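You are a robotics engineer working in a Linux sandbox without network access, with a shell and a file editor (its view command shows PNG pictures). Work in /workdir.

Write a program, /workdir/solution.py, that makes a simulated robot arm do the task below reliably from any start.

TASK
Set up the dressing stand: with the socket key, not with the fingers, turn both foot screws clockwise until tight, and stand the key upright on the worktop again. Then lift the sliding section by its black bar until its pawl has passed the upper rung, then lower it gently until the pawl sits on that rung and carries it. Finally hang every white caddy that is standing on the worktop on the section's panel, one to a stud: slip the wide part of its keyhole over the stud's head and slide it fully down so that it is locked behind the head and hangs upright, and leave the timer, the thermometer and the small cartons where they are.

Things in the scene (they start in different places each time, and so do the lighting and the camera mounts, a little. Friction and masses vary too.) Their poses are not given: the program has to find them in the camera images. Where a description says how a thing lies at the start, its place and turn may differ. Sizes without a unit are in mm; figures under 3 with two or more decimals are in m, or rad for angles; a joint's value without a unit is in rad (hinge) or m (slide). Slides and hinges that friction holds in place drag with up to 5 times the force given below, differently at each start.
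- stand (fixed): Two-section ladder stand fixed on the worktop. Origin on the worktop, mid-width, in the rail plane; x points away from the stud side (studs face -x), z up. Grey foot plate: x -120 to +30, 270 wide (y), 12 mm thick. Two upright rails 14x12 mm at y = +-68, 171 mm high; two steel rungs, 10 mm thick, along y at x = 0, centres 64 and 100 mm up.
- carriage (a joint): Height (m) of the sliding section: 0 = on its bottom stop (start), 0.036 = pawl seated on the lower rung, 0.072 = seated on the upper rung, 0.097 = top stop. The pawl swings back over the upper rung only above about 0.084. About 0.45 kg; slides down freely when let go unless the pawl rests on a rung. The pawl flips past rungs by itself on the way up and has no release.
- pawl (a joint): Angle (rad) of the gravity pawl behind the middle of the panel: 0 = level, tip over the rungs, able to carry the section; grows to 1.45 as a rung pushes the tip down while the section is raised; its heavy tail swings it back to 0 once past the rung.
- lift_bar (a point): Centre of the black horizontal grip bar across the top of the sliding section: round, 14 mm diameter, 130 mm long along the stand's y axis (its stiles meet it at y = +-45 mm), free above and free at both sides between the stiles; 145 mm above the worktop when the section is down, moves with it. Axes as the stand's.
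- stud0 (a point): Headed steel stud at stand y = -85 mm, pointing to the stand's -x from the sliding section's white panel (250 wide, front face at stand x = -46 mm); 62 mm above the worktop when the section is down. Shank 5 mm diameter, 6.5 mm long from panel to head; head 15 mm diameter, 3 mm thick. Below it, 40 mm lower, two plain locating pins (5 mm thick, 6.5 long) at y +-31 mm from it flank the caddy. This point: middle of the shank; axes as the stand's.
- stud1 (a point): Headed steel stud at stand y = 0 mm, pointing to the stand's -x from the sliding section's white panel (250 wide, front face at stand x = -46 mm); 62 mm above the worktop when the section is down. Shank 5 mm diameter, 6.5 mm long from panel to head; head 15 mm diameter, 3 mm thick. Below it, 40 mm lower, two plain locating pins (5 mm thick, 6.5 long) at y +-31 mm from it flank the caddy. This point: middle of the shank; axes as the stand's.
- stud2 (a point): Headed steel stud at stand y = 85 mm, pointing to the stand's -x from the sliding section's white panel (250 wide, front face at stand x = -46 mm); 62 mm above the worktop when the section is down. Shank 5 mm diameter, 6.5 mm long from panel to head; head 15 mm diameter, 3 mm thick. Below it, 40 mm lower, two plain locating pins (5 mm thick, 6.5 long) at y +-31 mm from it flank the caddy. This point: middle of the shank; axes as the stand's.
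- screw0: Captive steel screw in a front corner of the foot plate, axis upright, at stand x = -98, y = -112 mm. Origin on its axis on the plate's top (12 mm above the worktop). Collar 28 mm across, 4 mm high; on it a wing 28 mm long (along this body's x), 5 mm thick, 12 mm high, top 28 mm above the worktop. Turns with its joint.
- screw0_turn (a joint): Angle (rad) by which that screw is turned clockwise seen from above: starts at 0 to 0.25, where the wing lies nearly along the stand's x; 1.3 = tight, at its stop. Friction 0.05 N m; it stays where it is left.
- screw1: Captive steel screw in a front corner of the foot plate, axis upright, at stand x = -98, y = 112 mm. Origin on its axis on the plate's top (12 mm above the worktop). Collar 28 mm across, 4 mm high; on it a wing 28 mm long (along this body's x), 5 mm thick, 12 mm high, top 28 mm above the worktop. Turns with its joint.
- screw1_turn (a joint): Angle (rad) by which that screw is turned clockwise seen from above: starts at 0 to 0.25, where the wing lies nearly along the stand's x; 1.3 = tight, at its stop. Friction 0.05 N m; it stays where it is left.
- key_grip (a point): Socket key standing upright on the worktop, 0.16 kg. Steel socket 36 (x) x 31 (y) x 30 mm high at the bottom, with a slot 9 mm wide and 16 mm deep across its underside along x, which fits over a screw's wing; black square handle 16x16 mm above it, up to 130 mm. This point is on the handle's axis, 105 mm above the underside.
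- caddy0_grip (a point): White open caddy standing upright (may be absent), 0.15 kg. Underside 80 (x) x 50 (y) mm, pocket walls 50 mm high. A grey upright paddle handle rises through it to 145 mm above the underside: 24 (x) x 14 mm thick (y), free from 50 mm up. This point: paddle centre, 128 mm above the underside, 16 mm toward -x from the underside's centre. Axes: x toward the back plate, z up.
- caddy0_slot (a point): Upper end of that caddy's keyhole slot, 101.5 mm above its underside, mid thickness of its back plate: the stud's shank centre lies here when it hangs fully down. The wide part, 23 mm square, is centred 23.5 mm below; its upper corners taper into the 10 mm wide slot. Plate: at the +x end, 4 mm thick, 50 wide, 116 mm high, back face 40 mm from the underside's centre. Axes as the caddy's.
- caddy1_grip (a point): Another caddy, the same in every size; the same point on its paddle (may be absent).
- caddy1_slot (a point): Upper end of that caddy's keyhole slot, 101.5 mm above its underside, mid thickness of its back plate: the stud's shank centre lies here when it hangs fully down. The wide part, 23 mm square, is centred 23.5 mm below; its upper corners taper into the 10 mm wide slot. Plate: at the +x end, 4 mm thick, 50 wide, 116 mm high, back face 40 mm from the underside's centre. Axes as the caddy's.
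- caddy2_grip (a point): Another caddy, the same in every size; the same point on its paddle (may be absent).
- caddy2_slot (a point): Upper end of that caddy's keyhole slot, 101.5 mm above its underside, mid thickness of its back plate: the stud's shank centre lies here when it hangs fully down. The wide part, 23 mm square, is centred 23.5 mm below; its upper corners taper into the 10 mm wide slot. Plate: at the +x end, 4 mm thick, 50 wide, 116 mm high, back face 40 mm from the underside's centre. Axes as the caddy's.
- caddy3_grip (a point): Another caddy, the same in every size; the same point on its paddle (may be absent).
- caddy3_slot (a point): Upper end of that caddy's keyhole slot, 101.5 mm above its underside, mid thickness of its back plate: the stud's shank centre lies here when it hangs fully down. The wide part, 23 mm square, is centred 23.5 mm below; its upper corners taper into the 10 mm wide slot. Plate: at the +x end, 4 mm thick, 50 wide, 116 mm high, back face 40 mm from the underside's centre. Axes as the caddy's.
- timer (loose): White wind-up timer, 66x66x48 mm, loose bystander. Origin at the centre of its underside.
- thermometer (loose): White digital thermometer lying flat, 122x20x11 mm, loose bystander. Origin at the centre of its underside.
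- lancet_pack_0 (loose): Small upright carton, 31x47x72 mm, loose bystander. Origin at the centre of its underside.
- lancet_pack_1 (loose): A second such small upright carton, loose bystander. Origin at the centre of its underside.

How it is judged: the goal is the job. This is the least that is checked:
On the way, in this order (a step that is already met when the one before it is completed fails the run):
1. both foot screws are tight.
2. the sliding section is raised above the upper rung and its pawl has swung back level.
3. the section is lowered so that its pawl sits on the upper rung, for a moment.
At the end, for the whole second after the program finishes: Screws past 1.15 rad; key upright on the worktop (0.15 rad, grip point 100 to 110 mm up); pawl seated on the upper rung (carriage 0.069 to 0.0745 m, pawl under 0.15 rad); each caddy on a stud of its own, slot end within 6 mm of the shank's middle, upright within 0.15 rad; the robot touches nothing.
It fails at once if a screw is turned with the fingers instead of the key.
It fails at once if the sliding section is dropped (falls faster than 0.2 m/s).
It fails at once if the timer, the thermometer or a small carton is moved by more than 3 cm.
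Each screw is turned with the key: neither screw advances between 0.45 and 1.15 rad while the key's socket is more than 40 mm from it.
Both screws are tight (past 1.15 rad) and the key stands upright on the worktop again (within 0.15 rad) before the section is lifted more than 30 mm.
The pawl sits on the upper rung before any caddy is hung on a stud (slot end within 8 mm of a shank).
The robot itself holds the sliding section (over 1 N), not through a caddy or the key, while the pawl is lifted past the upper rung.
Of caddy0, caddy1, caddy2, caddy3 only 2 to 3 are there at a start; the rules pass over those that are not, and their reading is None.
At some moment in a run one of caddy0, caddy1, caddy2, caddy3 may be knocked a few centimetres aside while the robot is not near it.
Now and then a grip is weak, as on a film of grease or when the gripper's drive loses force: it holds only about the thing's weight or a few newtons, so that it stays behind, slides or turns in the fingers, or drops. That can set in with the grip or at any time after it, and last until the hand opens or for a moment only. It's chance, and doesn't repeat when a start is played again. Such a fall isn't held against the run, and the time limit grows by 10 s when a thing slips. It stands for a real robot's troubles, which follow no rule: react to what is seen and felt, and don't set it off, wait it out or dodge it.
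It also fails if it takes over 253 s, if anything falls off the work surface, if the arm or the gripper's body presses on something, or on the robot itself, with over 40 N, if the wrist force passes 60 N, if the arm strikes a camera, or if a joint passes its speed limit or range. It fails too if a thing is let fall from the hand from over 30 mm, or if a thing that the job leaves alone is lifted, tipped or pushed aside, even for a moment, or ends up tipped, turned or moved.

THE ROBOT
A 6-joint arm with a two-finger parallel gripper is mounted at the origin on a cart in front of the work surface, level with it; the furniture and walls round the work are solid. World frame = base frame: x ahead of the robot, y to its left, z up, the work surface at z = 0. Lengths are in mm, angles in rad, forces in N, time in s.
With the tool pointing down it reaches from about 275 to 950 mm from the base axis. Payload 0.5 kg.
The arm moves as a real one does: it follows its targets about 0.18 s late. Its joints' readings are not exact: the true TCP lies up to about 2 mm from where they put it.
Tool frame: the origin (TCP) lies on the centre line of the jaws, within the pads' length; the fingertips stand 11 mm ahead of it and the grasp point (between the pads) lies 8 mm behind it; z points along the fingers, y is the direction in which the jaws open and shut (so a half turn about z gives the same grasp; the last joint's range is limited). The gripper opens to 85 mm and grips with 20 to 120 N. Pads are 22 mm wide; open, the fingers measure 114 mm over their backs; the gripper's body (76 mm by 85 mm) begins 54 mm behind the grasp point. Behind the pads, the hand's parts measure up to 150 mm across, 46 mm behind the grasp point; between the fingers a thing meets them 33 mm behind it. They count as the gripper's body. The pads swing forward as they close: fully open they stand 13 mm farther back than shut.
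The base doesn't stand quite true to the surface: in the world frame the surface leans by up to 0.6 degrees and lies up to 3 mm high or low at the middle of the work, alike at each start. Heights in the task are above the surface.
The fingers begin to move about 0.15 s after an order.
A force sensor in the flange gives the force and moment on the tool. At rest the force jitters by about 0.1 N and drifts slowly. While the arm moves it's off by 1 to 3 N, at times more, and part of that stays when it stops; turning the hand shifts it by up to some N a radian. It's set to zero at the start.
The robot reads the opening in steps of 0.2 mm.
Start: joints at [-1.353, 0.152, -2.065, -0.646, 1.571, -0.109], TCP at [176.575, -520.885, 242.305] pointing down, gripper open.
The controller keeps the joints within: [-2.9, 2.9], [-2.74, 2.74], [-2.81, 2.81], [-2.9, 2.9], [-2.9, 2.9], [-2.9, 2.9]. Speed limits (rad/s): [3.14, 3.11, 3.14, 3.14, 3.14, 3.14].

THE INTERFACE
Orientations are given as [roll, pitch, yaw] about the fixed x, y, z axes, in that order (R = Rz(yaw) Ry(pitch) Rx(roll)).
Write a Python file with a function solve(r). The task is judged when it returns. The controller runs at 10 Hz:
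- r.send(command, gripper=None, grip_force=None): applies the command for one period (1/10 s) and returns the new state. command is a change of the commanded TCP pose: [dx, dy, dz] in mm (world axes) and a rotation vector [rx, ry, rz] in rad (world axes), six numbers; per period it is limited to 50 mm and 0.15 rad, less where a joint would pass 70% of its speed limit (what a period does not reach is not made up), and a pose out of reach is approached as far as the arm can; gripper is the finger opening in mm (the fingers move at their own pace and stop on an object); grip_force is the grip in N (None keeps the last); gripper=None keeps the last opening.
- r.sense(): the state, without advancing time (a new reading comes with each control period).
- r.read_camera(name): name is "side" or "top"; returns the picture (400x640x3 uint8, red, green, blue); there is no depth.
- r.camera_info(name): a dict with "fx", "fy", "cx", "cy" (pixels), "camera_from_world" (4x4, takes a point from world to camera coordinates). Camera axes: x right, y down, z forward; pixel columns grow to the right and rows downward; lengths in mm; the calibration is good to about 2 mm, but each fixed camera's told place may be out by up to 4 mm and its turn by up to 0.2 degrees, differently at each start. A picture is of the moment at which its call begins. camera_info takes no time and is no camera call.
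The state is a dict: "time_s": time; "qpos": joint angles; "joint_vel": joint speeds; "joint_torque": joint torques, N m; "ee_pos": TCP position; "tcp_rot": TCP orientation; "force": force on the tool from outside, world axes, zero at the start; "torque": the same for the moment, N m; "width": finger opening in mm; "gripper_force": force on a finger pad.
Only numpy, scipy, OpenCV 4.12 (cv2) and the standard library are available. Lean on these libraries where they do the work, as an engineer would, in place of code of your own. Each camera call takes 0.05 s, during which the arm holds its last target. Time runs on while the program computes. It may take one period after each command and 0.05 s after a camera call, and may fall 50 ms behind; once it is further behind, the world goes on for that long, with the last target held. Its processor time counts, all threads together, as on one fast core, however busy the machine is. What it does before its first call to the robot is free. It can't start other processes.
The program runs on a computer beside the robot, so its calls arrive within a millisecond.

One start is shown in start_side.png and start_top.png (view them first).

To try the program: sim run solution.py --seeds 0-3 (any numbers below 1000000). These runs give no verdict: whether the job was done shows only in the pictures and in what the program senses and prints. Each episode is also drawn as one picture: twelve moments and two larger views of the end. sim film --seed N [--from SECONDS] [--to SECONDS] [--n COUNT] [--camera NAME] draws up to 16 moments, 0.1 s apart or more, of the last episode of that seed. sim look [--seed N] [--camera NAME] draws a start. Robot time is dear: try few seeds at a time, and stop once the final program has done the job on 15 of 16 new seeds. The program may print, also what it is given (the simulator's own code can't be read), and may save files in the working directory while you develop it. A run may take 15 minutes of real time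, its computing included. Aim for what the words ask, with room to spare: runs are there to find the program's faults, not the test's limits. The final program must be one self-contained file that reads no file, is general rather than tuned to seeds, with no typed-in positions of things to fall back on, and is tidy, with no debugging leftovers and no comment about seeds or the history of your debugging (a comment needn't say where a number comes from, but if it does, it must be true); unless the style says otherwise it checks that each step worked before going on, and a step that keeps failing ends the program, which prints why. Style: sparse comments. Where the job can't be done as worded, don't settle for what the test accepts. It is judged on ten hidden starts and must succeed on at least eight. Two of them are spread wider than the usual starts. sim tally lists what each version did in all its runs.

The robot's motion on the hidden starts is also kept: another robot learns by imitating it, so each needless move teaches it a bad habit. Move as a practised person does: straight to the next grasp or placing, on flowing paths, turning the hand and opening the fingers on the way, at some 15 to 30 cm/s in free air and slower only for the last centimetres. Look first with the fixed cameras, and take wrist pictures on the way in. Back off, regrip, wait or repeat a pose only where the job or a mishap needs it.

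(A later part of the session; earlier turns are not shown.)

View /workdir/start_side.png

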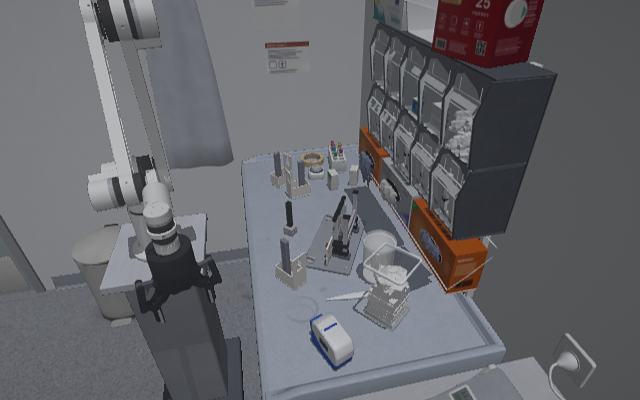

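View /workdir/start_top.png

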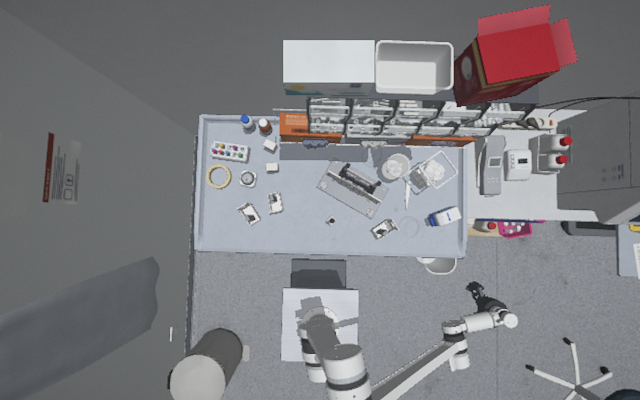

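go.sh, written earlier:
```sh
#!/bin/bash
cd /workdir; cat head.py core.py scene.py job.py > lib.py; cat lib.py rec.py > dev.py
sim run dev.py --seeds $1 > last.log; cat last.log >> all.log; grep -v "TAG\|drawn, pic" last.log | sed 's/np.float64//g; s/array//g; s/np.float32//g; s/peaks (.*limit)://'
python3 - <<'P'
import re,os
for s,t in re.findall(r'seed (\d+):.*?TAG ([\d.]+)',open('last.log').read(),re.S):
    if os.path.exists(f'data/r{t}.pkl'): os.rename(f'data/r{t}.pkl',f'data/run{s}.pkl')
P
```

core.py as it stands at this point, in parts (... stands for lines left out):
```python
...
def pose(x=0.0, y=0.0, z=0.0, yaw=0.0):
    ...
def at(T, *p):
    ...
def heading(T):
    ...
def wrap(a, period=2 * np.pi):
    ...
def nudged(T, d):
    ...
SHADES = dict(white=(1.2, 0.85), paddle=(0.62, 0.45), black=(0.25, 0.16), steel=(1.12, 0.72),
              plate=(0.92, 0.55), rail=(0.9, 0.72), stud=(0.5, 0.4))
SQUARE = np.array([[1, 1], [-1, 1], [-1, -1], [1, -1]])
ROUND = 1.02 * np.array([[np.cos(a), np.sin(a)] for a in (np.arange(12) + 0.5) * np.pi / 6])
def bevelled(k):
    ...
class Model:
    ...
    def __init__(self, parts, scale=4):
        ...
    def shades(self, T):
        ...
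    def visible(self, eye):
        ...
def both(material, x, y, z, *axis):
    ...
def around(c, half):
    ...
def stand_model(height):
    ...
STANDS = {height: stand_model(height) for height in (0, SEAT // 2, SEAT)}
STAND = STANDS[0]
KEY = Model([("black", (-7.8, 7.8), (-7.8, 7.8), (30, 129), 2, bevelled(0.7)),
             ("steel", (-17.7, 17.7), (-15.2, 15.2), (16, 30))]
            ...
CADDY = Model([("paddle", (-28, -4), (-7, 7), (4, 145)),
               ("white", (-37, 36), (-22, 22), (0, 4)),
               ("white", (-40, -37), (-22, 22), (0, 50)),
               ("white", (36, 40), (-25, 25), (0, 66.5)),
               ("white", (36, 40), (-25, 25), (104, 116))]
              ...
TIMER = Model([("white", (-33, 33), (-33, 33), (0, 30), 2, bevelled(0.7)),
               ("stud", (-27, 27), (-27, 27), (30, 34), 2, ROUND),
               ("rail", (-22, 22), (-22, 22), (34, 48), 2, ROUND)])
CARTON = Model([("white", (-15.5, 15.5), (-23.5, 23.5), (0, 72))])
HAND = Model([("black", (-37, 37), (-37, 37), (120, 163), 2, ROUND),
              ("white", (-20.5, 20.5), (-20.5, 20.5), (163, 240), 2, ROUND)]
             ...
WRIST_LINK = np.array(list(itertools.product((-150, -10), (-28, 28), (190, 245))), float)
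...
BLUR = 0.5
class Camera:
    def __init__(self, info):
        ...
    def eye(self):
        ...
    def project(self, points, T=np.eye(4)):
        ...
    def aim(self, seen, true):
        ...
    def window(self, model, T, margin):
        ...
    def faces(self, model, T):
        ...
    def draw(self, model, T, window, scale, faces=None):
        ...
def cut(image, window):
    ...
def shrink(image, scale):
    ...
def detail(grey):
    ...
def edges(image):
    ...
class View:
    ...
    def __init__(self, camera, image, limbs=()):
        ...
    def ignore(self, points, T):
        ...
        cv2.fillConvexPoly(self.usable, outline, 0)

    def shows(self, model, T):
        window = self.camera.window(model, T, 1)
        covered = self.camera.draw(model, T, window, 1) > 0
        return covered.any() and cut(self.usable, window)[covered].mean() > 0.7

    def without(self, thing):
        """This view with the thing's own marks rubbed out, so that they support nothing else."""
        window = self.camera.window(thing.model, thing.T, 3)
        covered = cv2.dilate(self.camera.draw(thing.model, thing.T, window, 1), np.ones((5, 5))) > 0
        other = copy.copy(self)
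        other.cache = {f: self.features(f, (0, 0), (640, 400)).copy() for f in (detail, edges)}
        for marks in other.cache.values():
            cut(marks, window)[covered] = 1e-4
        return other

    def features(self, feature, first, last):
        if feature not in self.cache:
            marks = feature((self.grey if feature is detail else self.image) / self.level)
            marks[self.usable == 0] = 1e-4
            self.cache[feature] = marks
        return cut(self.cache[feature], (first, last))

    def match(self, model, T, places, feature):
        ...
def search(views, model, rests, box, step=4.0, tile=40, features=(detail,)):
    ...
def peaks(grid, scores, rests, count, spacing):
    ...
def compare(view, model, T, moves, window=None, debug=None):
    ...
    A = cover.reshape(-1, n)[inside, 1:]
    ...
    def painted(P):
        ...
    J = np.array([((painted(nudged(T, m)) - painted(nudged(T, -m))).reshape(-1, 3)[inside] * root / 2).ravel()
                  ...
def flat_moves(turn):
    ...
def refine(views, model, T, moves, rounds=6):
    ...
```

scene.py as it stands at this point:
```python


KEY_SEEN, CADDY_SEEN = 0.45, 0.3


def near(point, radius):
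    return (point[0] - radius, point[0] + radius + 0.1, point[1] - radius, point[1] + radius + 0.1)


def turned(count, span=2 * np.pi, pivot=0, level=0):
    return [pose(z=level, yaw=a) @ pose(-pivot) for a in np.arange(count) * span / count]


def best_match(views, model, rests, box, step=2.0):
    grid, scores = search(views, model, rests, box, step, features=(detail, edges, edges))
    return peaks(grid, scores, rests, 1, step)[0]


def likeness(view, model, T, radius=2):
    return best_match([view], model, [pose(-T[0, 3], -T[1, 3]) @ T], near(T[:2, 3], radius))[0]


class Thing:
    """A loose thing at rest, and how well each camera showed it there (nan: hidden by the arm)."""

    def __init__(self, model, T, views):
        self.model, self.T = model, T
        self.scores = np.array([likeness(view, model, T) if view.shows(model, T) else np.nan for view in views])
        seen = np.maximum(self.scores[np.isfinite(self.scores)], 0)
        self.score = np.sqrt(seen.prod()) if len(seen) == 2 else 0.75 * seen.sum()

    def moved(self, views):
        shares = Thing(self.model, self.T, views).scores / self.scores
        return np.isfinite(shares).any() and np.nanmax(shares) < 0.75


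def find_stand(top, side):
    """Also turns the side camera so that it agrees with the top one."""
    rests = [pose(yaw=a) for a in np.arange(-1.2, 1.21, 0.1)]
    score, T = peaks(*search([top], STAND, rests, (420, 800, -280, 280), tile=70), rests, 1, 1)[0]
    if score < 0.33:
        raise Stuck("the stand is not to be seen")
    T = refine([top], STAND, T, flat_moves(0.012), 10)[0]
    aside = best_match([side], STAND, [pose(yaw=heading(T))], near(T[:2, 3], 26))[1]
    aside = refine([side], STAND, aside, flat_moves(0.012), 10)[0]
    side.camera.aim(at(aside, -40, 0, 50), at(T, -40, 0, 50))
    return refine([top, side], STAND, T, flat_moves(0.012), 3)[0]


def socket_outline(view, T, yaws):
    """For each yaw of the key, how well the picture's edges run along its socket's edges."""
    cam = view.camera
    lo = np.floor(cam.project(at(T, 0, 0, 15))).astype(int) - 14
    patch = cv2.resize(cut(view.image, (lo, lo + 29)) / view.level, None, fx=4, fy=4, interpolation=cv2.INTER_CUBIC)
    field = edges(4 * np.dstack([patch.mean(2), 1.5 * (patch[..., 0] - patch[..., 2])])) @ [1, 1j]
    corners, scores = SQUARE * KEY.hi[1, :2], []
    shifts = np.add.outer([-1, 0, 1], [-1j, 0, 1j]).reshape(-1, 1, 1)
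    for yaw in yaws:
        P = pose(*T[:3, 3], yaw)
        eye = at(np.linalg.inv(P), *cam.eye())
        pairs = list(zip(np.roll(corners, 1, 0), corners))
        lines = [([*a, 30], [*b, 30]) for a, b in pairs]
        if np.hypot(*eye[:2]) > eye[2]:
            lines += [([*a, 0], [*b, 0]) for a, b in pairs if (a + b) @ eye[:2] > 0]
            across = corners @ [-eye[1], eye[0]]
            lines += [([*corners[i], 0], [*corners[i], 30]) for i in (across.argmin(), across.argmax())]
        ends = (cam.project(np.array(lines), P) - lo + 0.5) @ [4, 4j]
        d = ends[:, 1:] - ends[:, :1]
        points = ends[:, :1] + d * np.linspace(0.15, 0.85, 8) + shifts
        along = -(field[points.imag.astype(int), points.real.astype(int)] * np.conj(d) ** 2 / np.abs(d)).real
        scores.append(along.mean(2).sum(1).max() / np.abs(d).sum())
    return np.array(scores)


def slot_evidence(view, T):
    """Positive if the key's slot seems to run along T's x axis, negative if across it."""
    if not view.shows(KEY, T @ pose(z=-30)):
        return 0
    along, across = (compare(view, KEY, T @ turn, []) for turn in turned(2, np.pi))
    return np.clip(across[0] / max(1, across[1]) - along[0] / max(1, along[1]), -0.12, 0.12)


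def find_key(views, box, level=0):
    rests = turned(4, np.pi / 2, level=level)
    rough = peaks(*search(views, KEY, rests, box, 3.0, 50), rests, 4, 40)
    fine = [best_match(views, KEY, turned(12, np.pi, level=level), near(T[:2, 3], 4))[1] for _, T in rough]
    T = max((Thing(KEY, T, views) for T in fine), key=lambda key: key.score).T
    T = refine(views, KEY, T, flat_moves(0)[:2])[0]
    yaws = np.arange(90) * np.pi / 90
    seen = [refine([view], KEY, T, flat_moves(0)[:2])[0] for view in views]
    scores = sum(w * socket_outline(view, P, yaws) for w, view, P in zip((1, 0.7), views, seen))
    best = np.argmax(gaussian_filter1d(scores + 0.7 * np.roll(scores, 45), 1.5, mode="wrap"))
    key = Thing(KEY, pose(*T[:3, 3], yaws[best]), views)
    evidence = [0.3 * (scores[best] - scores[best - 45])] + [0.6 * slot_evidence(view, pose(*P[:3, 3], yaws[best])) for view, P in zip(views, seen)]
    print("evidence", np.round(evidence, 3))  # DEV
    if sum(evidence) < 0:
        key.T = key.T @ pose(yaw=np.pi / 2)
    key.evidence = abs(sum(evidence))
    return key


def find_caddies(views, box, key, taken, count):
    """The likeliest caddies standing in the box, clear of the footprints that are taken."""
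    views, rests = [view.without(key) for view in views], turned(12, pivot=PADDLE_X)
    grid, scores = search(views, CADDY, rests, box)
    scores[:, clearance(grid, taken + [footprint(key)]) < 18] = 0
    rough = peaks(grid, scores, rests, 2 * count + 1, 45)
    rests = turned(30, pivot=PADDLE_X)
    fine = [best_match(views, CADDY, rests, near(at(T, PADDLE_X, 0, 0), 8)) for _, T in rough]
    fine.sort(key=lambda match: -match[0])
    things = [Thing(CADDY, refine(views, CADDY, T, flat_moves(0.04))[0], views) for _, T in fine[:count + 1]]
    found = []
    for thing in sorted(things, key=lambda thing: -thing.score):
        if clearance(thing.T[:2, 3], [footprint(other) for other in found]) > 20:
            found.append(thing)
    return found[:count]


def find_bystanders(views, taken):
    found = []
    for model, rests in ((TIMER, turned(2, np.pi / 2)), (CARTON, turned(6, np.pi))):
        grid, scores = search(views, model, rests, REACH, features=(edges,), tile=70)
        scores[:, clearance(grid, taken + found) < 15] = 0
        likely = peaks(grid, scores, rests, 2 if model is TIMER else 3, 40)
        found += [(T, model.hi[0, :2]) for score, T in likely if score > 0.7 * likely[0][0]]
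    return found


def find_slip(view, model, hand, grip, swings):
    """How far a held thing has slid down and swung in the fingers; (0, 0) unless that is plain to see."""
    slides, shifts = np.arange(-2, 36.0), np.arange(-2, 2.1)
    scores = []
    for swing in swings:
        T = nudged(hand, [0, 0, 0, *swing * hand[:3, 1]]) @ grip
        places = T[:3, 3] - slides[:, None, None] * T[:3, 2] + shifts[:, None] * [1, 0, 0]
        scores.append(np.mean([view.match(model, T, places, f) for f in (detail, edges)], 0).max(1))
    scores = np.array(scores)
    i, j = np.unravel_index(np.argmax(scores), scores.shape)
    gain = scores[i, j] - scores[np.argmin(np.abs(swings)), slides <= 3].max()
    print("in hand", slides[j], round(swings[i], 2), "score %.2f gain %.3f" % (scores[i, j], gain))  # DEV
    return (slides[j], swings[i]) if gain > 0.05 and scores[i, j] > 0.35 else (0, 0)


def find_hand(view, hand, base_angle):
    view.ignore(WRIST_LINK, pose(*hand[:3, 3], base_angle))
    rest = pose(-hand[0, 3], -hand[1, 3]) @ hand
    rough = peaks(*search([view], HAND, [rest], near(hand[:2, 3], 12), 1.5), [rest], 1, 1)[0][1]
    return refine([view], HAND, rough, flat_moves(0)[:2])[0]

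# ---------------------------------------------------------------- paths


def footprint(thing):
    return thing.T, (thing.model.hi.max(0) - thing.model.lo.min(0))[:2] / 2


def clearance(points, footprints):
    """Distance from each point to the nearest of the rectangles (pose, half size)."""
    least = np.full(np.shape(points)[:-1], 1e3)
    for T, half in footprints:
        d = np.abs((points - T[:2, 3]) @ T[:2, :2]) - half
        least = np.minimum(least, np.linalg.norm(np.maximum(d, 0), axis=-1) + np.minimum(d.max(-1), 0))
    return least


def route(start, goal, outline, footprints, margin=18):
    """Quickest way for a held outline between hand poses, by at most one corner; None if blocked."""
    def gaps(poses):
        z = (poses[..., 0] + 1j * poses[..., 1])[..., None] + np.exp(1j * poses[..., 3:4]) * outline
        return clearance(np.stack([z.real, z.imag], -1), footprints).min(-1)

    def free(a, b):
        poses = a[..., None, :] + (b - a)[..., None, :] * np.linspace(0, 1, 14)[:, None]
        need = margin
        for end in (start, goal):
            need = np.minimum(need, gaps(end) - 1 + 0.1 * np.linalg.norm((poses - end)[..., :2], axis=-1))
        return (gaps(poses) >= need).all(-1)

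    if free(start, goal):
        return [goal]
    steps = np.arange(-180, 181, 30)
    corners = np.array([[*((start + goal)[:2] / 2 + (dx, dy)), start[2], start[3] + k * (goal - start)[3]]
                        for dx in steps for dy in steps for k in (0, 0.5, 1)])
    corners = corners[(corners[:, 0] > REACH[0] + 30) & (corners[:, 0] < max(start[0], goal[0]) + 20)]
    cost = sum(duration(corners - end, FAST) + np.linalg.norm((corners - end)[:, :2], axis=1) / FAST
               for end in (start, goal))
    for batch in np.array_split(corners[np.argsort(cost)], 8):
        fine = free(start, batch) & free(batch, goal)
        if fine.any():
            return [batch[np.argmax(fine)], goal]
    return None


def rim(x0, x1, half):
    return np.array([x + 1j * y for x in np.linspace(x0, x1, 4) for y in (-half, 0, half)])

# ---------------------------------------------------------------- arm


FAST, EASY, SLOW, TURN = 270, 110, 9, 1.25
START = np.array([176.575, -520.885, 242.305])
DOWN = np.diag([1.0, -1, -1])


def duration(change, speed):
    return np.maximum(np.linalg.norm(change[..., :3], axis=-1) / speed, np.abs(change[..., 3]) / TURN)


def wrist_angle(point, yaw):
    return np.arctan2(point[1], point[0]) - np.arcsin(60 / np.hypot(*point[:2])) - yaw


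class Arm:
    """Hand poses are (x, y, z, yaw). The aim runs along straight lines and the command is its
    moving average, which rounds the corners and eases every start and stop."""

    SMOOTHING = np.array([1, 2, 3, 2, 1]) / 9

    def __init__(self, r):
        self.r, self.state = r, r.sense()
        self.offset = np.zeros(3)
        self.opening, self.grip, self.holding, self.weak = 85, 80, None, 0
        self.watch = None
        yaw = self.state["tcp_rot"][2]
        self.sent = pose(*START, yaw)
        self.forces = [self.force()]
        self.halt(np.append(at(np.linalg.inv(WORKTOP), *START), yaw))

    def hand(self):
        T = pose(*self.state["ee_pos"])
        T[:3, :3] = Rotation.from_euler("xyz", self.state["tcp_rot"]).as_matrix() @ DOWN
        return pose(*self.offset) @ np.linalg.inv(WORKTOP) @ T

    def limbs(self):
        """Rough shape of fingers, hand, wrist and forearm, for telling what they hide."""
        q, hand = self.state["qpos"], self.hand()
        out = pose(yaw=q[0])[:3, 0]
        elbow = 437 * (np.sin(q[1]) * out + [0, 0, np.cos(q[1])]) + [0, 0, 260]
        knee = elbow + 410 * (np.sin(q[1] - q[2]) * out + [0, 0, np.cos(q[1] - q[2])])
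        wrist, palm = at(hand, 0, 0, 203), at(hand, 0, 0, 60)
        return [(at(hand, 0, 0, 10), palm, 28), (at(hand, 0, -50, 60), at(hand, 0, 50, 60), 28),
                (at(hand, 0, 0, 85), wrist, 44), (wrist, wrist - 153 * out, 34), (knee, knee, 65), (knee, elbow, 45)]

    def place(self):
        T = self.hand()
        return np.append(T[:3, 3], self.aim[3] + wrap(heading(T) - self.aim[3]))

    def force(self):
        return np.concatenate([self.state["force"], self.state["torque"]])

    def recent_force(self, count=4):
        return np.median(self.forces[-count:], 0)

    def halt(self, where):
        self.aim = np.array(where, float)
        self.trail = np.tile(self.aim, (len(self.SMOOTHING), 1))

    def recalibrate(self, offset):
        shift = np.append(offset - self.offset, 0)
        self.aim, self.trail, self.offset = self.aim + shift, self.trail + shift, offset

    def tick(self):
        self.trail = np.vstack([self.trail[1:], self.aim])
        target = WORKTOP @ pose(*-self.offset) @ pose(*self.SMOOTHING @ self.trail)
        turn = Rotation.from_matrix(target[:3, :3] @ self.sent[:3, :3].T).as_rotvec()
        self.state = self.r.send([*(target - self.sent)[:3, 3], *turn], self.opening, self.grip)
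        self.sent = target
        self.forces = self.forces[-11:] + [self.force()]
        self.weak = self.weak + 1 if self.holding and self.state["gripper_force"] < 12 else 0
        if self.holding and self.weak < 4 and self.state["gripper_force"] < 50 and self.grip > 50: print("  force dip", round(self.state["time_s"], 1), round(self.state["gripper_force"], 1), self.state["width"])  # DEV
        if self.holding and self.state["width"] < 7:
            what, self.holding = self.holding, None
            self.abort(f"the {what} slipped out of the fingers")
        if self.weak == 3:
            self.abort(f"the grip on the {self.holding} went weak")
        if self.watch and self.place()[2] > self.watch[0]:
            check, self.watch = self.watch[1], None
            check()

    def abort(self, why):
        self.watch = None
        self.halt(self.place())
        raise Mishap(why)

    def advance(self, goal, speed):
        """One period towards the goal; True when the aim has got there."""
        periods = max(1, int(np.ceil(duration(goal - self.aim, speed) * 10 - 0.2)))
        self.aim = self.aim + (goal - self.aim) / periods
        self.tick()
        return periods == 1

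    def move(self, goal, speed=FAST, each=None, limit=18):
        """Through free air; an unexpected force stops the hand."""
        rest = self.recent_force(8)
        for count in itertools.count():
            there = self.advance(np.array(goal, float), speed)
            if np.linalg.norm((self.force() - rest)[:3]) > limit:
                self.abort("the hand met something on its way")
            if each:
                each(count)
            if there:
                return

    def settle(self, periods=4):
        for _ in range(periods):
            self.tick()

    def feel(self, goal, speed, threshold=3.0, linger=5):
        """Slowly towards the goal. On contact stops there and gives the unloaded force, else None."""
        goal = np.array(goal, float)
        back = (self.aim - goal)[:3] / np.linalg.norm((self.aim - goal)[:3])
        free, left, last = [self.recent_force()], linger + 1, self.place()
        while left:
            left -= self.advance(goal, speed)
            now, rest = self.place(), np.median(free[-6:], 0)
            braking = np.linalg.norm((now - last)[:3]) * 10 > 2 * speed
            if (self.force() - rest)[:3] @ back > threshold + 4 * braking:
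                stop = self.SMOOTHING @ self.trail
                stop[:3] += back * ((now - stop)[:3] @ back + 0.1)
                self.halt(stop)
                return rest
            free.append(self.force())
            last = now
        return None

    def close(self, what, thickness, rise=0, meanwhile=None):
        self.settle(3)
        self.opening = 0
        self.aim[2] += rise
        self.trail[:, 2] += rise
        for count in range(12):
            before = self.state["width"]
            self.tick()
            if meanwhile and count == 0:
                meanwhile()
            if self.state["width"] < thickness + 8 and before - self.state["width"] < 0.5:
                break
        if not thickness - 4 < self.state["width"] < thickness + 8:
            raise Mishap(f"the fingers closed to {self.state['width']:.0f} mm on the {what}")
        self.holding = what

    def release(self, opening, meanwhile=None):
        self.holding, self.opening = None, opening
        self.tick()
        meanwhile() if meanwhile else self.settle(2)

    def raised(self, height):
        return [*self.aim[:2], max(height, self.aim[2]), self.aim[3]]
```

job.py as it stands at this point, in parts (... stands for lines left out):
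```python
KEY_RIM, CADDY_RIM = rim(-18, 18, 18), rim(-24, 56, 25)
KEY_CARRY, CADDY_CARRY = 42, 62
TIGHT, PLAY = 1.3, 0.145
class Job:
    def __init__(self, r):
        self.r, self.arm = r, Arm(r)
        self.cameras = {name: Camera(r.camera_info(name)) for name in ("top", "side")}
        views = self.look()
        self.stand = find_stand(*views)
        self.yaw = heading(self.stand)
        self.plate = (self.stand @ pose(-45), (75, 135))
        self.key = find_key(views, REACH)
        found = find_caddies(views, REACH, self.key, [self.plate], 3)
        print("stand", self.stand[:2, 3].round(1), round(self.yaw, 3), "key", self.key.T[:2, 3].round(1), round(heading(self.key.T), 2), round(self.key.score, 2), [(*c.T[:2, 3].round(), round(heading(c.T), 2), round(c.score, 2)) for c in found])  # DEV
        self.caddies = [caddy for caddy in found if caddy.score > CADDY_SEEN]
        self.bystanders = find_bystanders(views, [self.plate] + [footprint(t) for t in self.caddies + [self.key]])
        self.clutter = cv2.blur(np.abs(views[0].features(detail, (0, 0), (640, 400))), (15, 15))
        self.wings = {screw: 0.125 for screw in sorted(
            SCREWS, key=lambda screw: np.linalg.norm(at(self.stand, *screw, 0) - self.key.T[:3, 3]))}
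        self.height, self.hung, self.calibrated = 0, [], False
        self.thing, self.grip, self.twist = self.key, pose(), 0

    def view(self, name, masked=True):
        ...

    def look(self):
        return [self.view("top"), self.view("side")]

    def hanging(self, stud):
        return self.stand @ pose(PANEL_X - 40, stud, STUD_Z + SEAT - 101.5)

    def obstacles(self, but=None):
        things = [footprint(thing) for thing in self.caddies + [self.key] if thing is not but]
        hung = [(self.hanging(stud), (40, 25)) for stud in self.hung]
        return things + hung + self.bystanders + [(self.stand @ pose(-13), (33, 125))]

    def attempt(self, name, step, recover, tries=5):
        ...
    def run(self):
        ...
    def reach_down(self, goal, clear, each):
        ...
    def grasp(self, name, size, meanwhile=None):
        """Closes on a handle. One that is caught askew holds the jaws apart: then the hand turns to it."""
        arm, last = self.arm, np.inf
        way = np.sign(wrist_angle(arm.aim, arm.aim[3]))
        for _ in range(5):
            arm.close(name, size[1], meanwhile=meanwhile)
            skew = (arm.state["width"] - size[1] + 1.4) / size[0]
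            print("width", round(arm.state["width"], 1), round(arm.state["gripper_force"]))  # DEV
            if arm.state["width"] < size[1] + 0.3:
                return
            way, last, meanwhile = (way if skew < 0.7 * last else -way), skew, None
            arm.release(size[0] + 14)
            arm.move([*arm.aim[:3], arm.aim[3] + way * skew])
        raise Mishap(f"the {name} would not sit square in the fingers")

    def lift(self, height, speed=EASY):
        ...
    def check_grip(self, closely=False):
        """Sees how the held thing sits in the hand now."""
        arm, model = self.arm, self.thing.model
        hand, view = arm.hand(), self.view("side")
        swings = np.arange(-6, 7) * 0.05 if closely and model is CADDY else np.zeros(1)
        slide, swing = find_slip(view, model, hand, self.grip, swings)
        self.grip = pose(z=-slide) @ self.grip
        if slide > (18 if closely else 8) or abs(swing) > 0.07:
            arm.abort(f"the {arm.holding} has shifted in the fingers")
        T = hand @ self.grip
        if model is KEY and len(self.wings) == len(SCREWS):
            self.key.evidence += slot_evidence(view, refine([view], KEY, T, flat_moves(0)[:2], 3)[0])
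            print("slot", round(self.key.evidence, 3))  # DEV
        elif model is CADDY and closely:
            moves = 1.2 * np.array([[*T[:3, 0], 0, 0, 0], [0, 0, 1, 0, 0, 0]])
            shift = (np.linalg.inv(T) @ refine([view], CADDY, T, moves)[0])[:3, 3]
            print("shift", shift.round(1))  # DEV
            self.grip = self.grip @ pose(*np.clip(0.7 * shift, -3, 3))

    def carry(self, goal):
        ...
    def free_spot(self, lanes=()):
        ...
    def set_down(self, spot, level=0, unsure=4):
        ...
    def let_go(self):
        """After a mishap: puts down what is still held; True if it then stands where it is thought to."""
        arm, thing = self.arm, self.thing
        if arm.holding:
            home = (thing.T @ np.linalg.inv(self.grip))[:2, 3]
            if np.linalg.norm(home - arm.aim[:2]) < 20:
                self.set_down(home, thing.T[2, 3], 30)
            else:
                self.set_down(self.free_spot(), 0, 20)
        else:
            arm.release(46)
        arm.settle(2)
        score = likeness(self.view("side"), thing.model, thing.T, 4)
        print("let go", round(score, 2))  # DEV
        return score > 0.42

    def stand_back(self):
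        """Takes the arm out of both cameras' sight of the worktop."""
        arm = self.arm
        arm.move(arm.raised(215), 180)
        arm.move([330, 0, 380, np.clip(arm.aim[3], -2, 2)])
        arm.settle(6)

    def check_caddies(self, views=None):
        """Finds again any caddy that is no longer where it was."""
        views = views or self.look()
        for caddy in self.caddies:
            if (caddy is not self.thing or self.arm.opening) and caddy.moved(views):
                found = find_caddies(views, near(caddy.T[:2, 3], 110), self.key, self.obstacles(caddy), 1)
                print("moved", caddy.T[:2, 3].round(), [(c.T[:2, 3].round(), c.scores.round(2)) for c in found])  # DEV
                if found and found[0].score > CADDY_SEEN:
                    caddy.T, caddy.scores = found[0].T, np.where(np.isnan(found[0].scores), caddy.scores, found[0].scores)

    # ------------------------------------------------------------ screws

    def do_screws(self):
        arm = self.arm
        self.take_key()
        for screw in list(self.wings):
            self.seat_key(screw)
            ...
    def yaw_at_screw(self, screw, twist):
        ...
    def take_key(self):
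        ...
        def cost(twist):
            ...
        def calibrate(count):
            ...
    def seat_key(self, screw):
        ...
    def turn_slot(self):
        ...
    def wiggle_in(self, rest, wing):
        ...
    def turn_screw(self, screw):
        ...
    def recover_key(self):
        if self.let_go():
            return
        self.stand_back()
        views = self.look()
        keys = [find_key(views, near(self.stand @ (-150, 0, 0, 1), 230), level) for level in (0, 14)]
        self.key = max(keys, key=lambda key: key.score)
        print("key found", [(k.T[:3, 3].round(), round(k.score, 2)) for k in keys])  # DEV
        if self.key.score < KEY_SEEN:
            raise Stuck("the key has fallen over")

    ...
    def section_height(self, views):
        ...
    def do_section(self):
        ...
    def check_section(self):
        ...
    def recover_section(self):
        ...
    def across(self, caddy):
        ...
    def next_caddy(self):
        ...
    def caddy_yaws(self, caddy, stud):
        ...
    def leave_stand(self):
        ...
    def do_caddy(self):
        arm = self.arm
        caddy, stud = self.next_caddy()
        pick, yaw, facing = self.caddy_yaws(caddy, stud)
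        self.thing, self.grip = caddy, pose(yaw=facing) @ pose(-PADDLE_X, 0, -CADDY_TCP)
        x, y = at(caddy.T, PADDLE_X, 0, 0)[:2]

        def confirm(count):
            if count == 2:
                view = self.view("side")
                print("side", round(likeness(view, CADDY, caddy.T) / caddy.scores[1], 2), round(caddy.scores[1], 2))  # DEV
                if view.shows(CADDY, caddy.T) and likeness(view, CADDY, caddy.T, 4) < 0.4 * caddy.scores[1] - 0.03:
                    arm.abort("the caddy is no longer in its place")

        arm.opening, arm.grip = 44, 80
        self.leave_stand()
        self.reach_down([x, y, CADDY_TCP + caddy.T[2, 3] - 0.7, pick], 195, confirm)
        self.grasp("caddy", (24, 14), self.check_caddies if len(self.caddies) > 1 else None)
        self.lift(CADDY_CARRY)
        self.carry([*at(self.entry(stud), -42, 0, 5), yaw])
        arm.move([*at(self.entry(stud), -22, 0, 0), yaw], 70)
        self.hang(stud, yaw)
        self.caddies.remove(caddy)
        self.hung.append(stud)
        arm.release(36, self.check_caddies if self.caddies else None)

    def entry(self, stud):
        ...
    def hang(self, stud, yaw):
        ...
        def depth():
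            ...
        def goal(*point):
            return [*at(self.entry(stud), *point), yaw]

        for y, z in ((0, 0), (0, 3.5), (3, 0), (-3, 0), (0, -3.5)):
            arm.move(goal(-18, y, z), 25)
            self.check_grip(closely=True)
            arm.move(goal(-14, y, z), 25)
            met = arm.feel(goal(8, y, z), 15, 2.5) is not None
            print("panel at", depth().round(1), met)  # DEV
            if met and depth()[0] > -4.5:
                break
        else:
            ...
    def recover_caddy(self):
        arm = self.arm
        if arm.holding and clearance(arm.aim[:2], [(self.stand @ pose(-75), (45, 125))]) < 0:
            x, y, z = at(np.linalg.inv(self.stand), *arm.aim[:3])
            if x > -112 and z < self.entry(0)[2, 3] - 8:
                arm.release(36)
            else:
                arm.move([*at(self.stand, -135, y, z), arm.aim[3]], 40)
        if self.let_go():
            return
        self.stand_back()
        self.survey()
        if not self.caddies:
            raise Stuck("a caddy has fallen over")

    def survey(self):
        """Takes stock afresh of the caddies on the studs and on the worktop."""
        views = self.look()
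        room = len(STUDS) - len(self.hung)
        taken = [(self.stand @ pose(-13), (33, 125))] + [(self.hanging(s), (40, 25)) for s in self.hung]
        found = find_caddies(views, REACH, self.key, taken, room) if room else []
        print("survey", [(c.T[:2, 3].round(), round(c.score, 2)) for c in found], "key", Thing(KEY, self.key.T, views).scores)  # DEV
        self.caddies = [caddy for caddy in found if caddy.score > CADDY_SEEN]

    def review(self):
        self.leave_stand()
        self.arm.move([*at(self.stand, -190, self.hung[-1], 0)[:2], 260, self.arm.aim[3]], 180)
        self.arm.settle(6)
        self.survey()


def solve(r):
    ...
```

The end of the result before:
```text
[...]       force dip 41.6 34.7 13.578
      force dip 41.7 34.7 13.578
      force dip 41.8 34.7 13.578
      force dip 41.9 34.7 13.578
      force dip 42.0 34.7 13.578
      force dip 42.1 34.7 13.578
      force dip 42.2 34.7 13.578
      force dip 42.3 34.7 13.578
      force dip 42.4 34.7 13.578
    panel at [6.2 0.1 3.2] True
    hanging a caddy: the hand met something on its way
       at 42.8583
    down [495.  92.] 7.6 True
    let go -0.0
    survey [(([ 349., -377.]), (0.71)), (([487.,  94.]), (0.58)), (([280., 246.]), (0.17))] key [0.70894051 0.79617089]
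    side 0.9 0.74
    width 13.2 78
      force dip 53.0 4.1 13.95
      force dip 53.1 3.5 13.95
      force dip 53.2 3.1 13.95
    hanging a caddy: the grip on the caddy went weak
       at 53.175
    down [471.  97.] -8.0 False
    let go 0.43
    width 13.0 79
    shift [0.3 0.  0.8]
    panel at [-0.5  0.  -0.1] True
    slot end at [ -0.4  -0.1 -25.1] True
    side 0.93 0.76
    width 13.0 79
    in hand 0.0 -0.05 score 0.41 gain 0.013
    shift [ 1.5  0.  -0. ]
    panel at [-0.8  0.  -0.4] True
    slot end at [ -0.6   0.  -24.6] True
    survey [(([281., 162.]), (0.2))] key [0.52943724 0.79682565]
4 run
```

```bash
cd /workdir; python3 - <<'E'
s=open('core.py').read()
a=s.index('    def without(');b=s.index('    def features(')
s=s[:a]+'''    def without(self, things):
        """This view with the things' own marks rubbed out, so that they support nothing else."""
        other = copy.copy(self)
        other.cache = {f: self.features(f, (0, 0), (640, 400)).copy() for f in (detail, edges)}
        for thing in things:
            window = self.camera.window(thing.model, thing.T, 3)
            covered = cv2.dilate(self.camera.draw(thing.model, thing.T, window, 1), np.ones((5, 5))) > 0
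            for marks in other.cache.values():
                cut(marks, window)[covered] = 1e-4
        return other

'''+s[b:]
open('core.py','w').write(s)
s=open('scene.py').read()
s=s.replace("def find_caddies(views, box, key, taken, count):","def find_caddies(views, box, known, taken, count):").replace("view.without(key)","view.without(known)").replace("taken + [footprint(key)]","taken + [footprint(thing) for thing in known]").replace("clear of the footprints that are taken","other than the known things and off the taken ground")
s=s.replace("if gain > 0.05 and scores[i, j] > 0.35 else","if gain > 0.05 and scores[i, j] + gain > 0.42 else")
s=s.replace('''self.state["gripper_force"] < 12 else 0''','''self.state["gripper_force"] < 0.55 * min(self.grips) else 0''')
s=s.replace('''        self.sent = target
''','''        self.sent, self.grips = target, self.grips[-3:] + [self.grip]
''').replace("        self.watch = None\n        yaw =","        self.grips, self.watch = [], None\n        yaw =")
s=s.replace('''if self.holding and self.weak < 4 and self.state["gripper_force"] < 50 and self.grip > 50: print(''','''if self.weak in (1, 2, 3): print(''')
open('scene.py','w').write(s)
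s=open('job.py').read()
s=s.replace("REACH, self.key, [self.plate], 3)","REACH, [self.key], [self.plate], 3)")
s=s.replace("self.height, self.hung, self.calibrated = 0, [], False","self.height, self.hung, self.calibrated, self.guessed = 0, {}, False, False")
s=s.replace('''        things = [footprint(thing) for thing in self.caddies + [self.key] if thing is not but]
        hung = [(self.hanging(stud), (40, 25)) for stud in self.hung]
        return things + hung + self.bystanders + [(self.stand @ pose(-13), (33, 125))]
''','''        return [footprint(thing) for thing in self.things(but)] + self.bystanders + [self.frame]
''').replace('''    def obstacles(self''','''    def things(self, but=None):
        return [thing for thing in (self.key, *self.caddies, *self.hung.values()) if thing is not but]

    def obstacles(self''')
s=s.replace("        self.plate = (self.stand @ pose(-45), (75, 135))\n","        self.plate, self.frame = (self.stand @ pose(-45), (75, 135)), (self.stand @ pose(-13), (33, 125))\n")
a=s.index('    def check_caddies(');b=s.index('    # ------------------------------------------------------------ screws')
s=s[:a]+'''    def check_caddies(self, views=None, but=None):
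        views = views or self.look()
        for caddy in self.caddies:
            if caddy is not but and caddy.moved(views):
                self.find_again(caddy, caddy.T[:2, 3], views)

    def find_again(self, caddy, around, views):
        found = find_caddies(views, near(around, 110), self.things(caddy), [self.frame], 1)
        print("moved", caddy.T[:2, 3].round(), [(c.T[:2, 3].round(), c.scores.round(2)) for c in found])  # DEV
        if not found or found[0].score < CADDY_SEEN:
            return False
        change = np.linalg.inv(caddy.T) @ found[0].T
        if np.linalg.norm(change[:2, 3]) > 6 or abs(heading(change)) > 0.1:
            caddy.T, caddy.scores = found[0].T, np.where(np.isnan(found[0].scores), caddy.scores, found[0].scores)
        return True

'''+s[b:]
s=s.replace("self.check_caddies if len(self.caddies) > 1 else None)","(lambda: self.check_caddies(but=caddy)) if self.caddies[1:] else None)")
s=s.replace("            if arm.state[\"width\"] < size[1] + 0.3:\n","            if arm.state[\"width\"] < size[1] + 0.3:\n                self.guessed = False\n")
s=s.replace("return score > 0.42","return score > 0.25")
s=s.replace('''        if self.let_go():
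            return
        self.stand_back()
        views''','''        if self.let_go() and not self.guessed:
            self.guessed = True
            return
        self.stand_back()
        views''')
s=s.replace('''        if self.let_go():
            return
        self.stand_back()
        self.survey()
        if not self.caddies:
            raise Stuck("a caddy has fallen over")
''','''        in_place = self.let_go()
        if not self.guessed and (in_place or self.find_again(self.thing, arm.aim[:2], self.look())):
            self.guessed = True
            return
        count = len(self.caddies)
        self.stand_back()
        self.survey()
        if len(self.caddies) < count:
            raise Stuck("a caddy has fallen over")
''')
s=s.replace("            self.grip = self.grip @ pose(*np.clip(0.7 * shift, -3, 3))","            self.grip = self.grip @ pose(np.clip(0.8 * shift[0], -3, 3))")
s=s.replace('''            if met and depth()[0] > -4.5:
                break
''','''            if not met or depth()[0] > 5.5:
                arm.move(goal(-25, y, z), 40)
                raise Mishap("the caddy gave way in the fingers")
            if depth()[0] > -4.5:
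                break
''')
s=s.replace("        self.hung.append(stud)\n","        self.hung[stud], caddy.T = caddy, self.hanging(stud)\n")
a=s.index('        taken = [(self.stand');b=s.index('        print("survey"')
s=s[:a]+'''        found = find_caddies(views, REACH, [self.key, *self.hung.values()], [self.frame], room) if room else []
'''+s[b:]
s=s.replace("self.hung[-1], 0)[:2], 260","[*self.hung][-1], 0)[:2], 260")
open('job.py','w').write(s)
E
sed -i 's/\\|printed"/\\|printed\\|^ *evidence\\|^ *slot [-0-9]\\|^ *shift\\|^ *width 1[35].[0-3]\\|^ *hand \\[\\|^ *side [01].[0-9]* "/' go.sh; ./go.sh 6-11
```

```text
seed 6: ran (57.51 s, 2.91 s of it while the program computed)
   {'wrist_N': 20.85, 'joint_speed': 0.43}
    stand [668.3  -7. ] 0.109 key [493.  -26.5] 2.41 0.79 [((489.0), (-308.0), (-3.12), (0.74)), ((504.0), (191.0), (-2.44), (0.67)), ((280.0), (201.0), (-1.68), (0.15))]
      force dip 6.0 8.5 15.81
      force dip 6.1 7.6 15.996
      force dip 6.2 7.6 15.996
    tightening the screws: the grip on the key went weak
       at 6.1917
    down [493. -26.] -8.2 False
    let go 0.45
    stop at 1.502 torque 0.77 drag 0.204
    stop at 1.452 torque 0.44 drag 0.115
    down [407.  40.] -0.8 True
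    moved [504. 191.] [(([515., 247.]), ([0.65, 0.59]))]
      force dip 34.1 17.7 13.764
      force dip 34.2 17.1 13.764
      force dip 34.3 16.7 13.764
    hanging a caddy: the grip on the caddy went weak
       at 34.275
    down [527. 257.] 8.5 True
    let go 0.45
    panel at [-0.1 -0.6 -1. ] True
    slot end at [ -0.1  -0.4 -25.5] True
    panel at [-0.   0.2 -1. ] True
    slot end at [ -0.    0.3 -24.4] True
    survey [(([280., 201.]), (0.15))] key [0.71250552 0.80535966]
seed 7: ran (51.89 s, 4.09 s of it while the program computed)
   {'wrist_N': 30.88, 'joint_speed': 0.43}
    stand [638.9 -61.5] -0.4 key [429.6 -66.1] 2.09 0.83 [((496.0), (143.0), (-1.77), (0.75)), ((483.0), (-261.0), (-2.14), (0.71)), ((278.0), (91.0), (-1.7), (0.24))]
    stop at 1.552 torque 0.82 drag 0.209
    blocked at 28.1
    in after 0.6
    seated [-2.7 -1.3] 21.5
    stop at 1.467 torque 0.62 drag 0.117
    detour [[469.5, 35.8, 139.0, -1.8], [409.9, 51.8, 133.0, -1.8]]
    down [410.  52.] 0.2 True
    moved [ 483. -261.] [(([ 431., -286.]), ([0.78, 0.72]))]
    in hand 0.0 -0.05 score 0.30 gain 0.011
    panel at [ 0.1 -0.1 -0.8] True
    slot end at [  0.2  -0.2 -25. ] True
    panel at [-0.3  1.2 -1. ] True
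    slot end at [ -0.9  -0.  -24.8] True
    survey [(([278.,  91.]), (0.23))] key [0.72325033 0.79274344]
seed 8: ran (79.22 s, 4.52 s of it while the program computed)
   {'wrist_N': 27.52, 'joint_speed': 0.53}
    stand [618.4 -35.8] -0.199 key [424.3  -4.3] 1.54 0.82 [((394.0), (-358.0), (1.1), (0.75)), ((347.0), (309.0), (-3.0), (0.69)), ((482.0), (246.0), (0.3), (0.64))]
    stop at 1.477 torque 0.42 drag 0.098
    stop at 1.501 torque 0.81 drag 0.221
    moved [347. 309.] [(([353., 382.]), ([0.68,  nan]))]
    down [377.  59.] 0.3 True
    in hand 0.0 0.05 score 0.51 gain 0.040
    panel at [ 5.6  0.  -0.7] True
    hanging a caddy: the caddy gave way in the fingers
       at 37.4833
    down [415. -56.] 8.8 True
    let go 0.02
    moved [430. -59.] [(([470., -37.]), ([0.07, 0.13]))]
    survey [(([ 394., -358.]), (0.75)), (([352., 381.]), (0.66)), (([411., -56.]), (0.54))] key [0.68540376 0.68769521]
    panel at [ 0.   0.8 -0.8] True
    slot end at [ -0.2   0.7 -24. ] True
      force dip 56.2 33.5 13.578
      force dip 56.3 17.3 13.764
      force dip 56.4 17.0 13.764
    hanging a caddy: the grip on the caddy went weak
       at 56.4167
    down [368. 382.] -7.7 False
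    let go 0.43
    panel at [ 0.4 -0.  -0.6] True
    slot end at [  0.6  -0.2 -26.4] True
    panel at [-0.4  0.1 -1.3] True
    slot end at [ -0.5   0.2 -24.4] True
    survey [] key [0.63795906 0.82036275]
seed 9: ran (60.26 s, 2.51 s of it while the program computed)
   {'wrist_N': 15.96, 'joint_speed': 0.48}
    stand [659.1  11.5] 0.256 key [454.6  10.8] 1.01 0.74 [((458.0), (-270.0), (-1.95), (0.69)), ((460.0), (283.0), (1.52), (0.58)), ((498.0), (377.0), (2.89), (0.52))]
    stop at 1.477 torque 0.6 drag 0.213
    stop at 1.476 torque 0.61 drag 0.095
    down [424. -97.] 0.2 True
    panel at [ 0.6 -0.1 -0.4] True
      force dip 36.1 15.1 13.764
    slot end at [  1.4  -0.  -16.5] True
    moved [498. 377.] [(([445., 422.]), ([0.64,  nan]))]
    panel at [-0.6  0.  -0.2] True
    slot end at [ -0.4  -0.  -24.2] True
    panel at [ 0.5  0.  -0.5] True
    slot end at [ -0.2   0.4 -24.9] True
    survey [] key [0.77817339 0.82580298]
seed 10: ran (66.65 s, 6.35 s of it while the program computed)
   {'wrist_N': 24.89, 'joint_speed': 0.49}
    stand [651.1 -28.2] -0.4 key [495.   57.3] 2.2 0.79 [((449.0), (304.0), (0.5), (0.75)), ((403.0), (-174.0), (0.88), (0.69)), ((424.0), (197.0), (-1.83), (0.18))]
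    stop at 1.501 torque 0.86 drag 0.095
    blocked at 27.3
    in after 0.3
    seated [-0.1 -0.1] 22.2
    stop at 1.456 torque 0.55 drag 0.18
    moved [ 403. -174.] [(([ 402., -174.]), ([ nan, 0.57]))]
    down [393.  16.] 0.1 True
    moved [ 403. -174.] [(([ 448., -182.]), ([nan, 0.7]))]
    panel at [ 7.6  0.1 -0.1] False
    hanging a caddy: the caddy gave way in the fingers
       at 39.6083
    down [413. -90.] 7.7 True
    let go 0.07
    moved [427. -96.] [(([ 444., -111.]), ([ nan, 0.31]))]
    survey [(([449., 304.]), (0.75)), (([407., -86.]), (0.55)), (([ 282., -299.]), (0.14))] key [0.59060198 0.43563536]
    panel at [ 0.6  0.1 -0.4] True
    slot end at [  0.5   0.  -24.2] True
    panel at [ 0.8  0.  -0.2] True
    slot end at [  0.7  -0.1 -24.2] True
    survey [(([ 282., -299.]), (0.14))] key [       nan 0.67210299]
seed 11: ran (69.21 s, 3.21 s of it while the program computed)
   {'wrist_N': 25.34, 'joint_speed': 0.57}
    stand [586.6  54. ] -0.192 key [ 407.6 -132.4] 1.78 0.72 [((361.0), (329.0), (-0.82), (0.72)), ((450.0), (-341.0), (-0.25), (0.56)), ((511.0), (-169.0), (1.57), (0.52))]
    blocked at 28.0
    slot turned
    blocked at 27.7
    in after 1.6
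    seated [1. 2.] 21.7
    stop at 1.46 torque 0.53 drag 0.144
    stop at 1.476 torque 0.62 drag 0.072
    moved [ 511. -169.] [(([ 564., -155.]), ([0.61, 0.56]))]
    down [345. 147.] 0.2 True
    detour [[414.1, -104.7, 180.0, 0.7], [445.3, 81.5, 179.5, -0.2]]
    panel at [ 0.7  0.1 -0.4] True
    slot end at [  0.8  -0.2 -24.5] True
    panel at [ 0.1 -0.1 -0.8] True
    slot end at [  0.1  -0.4 -24.4] True
    panel at [ 1.5  0.6 -0.8] True
    slot end at [  1.4   0.5 -24.4] True
    survey [] key [0.69120961 0.81551069]
6 run
```

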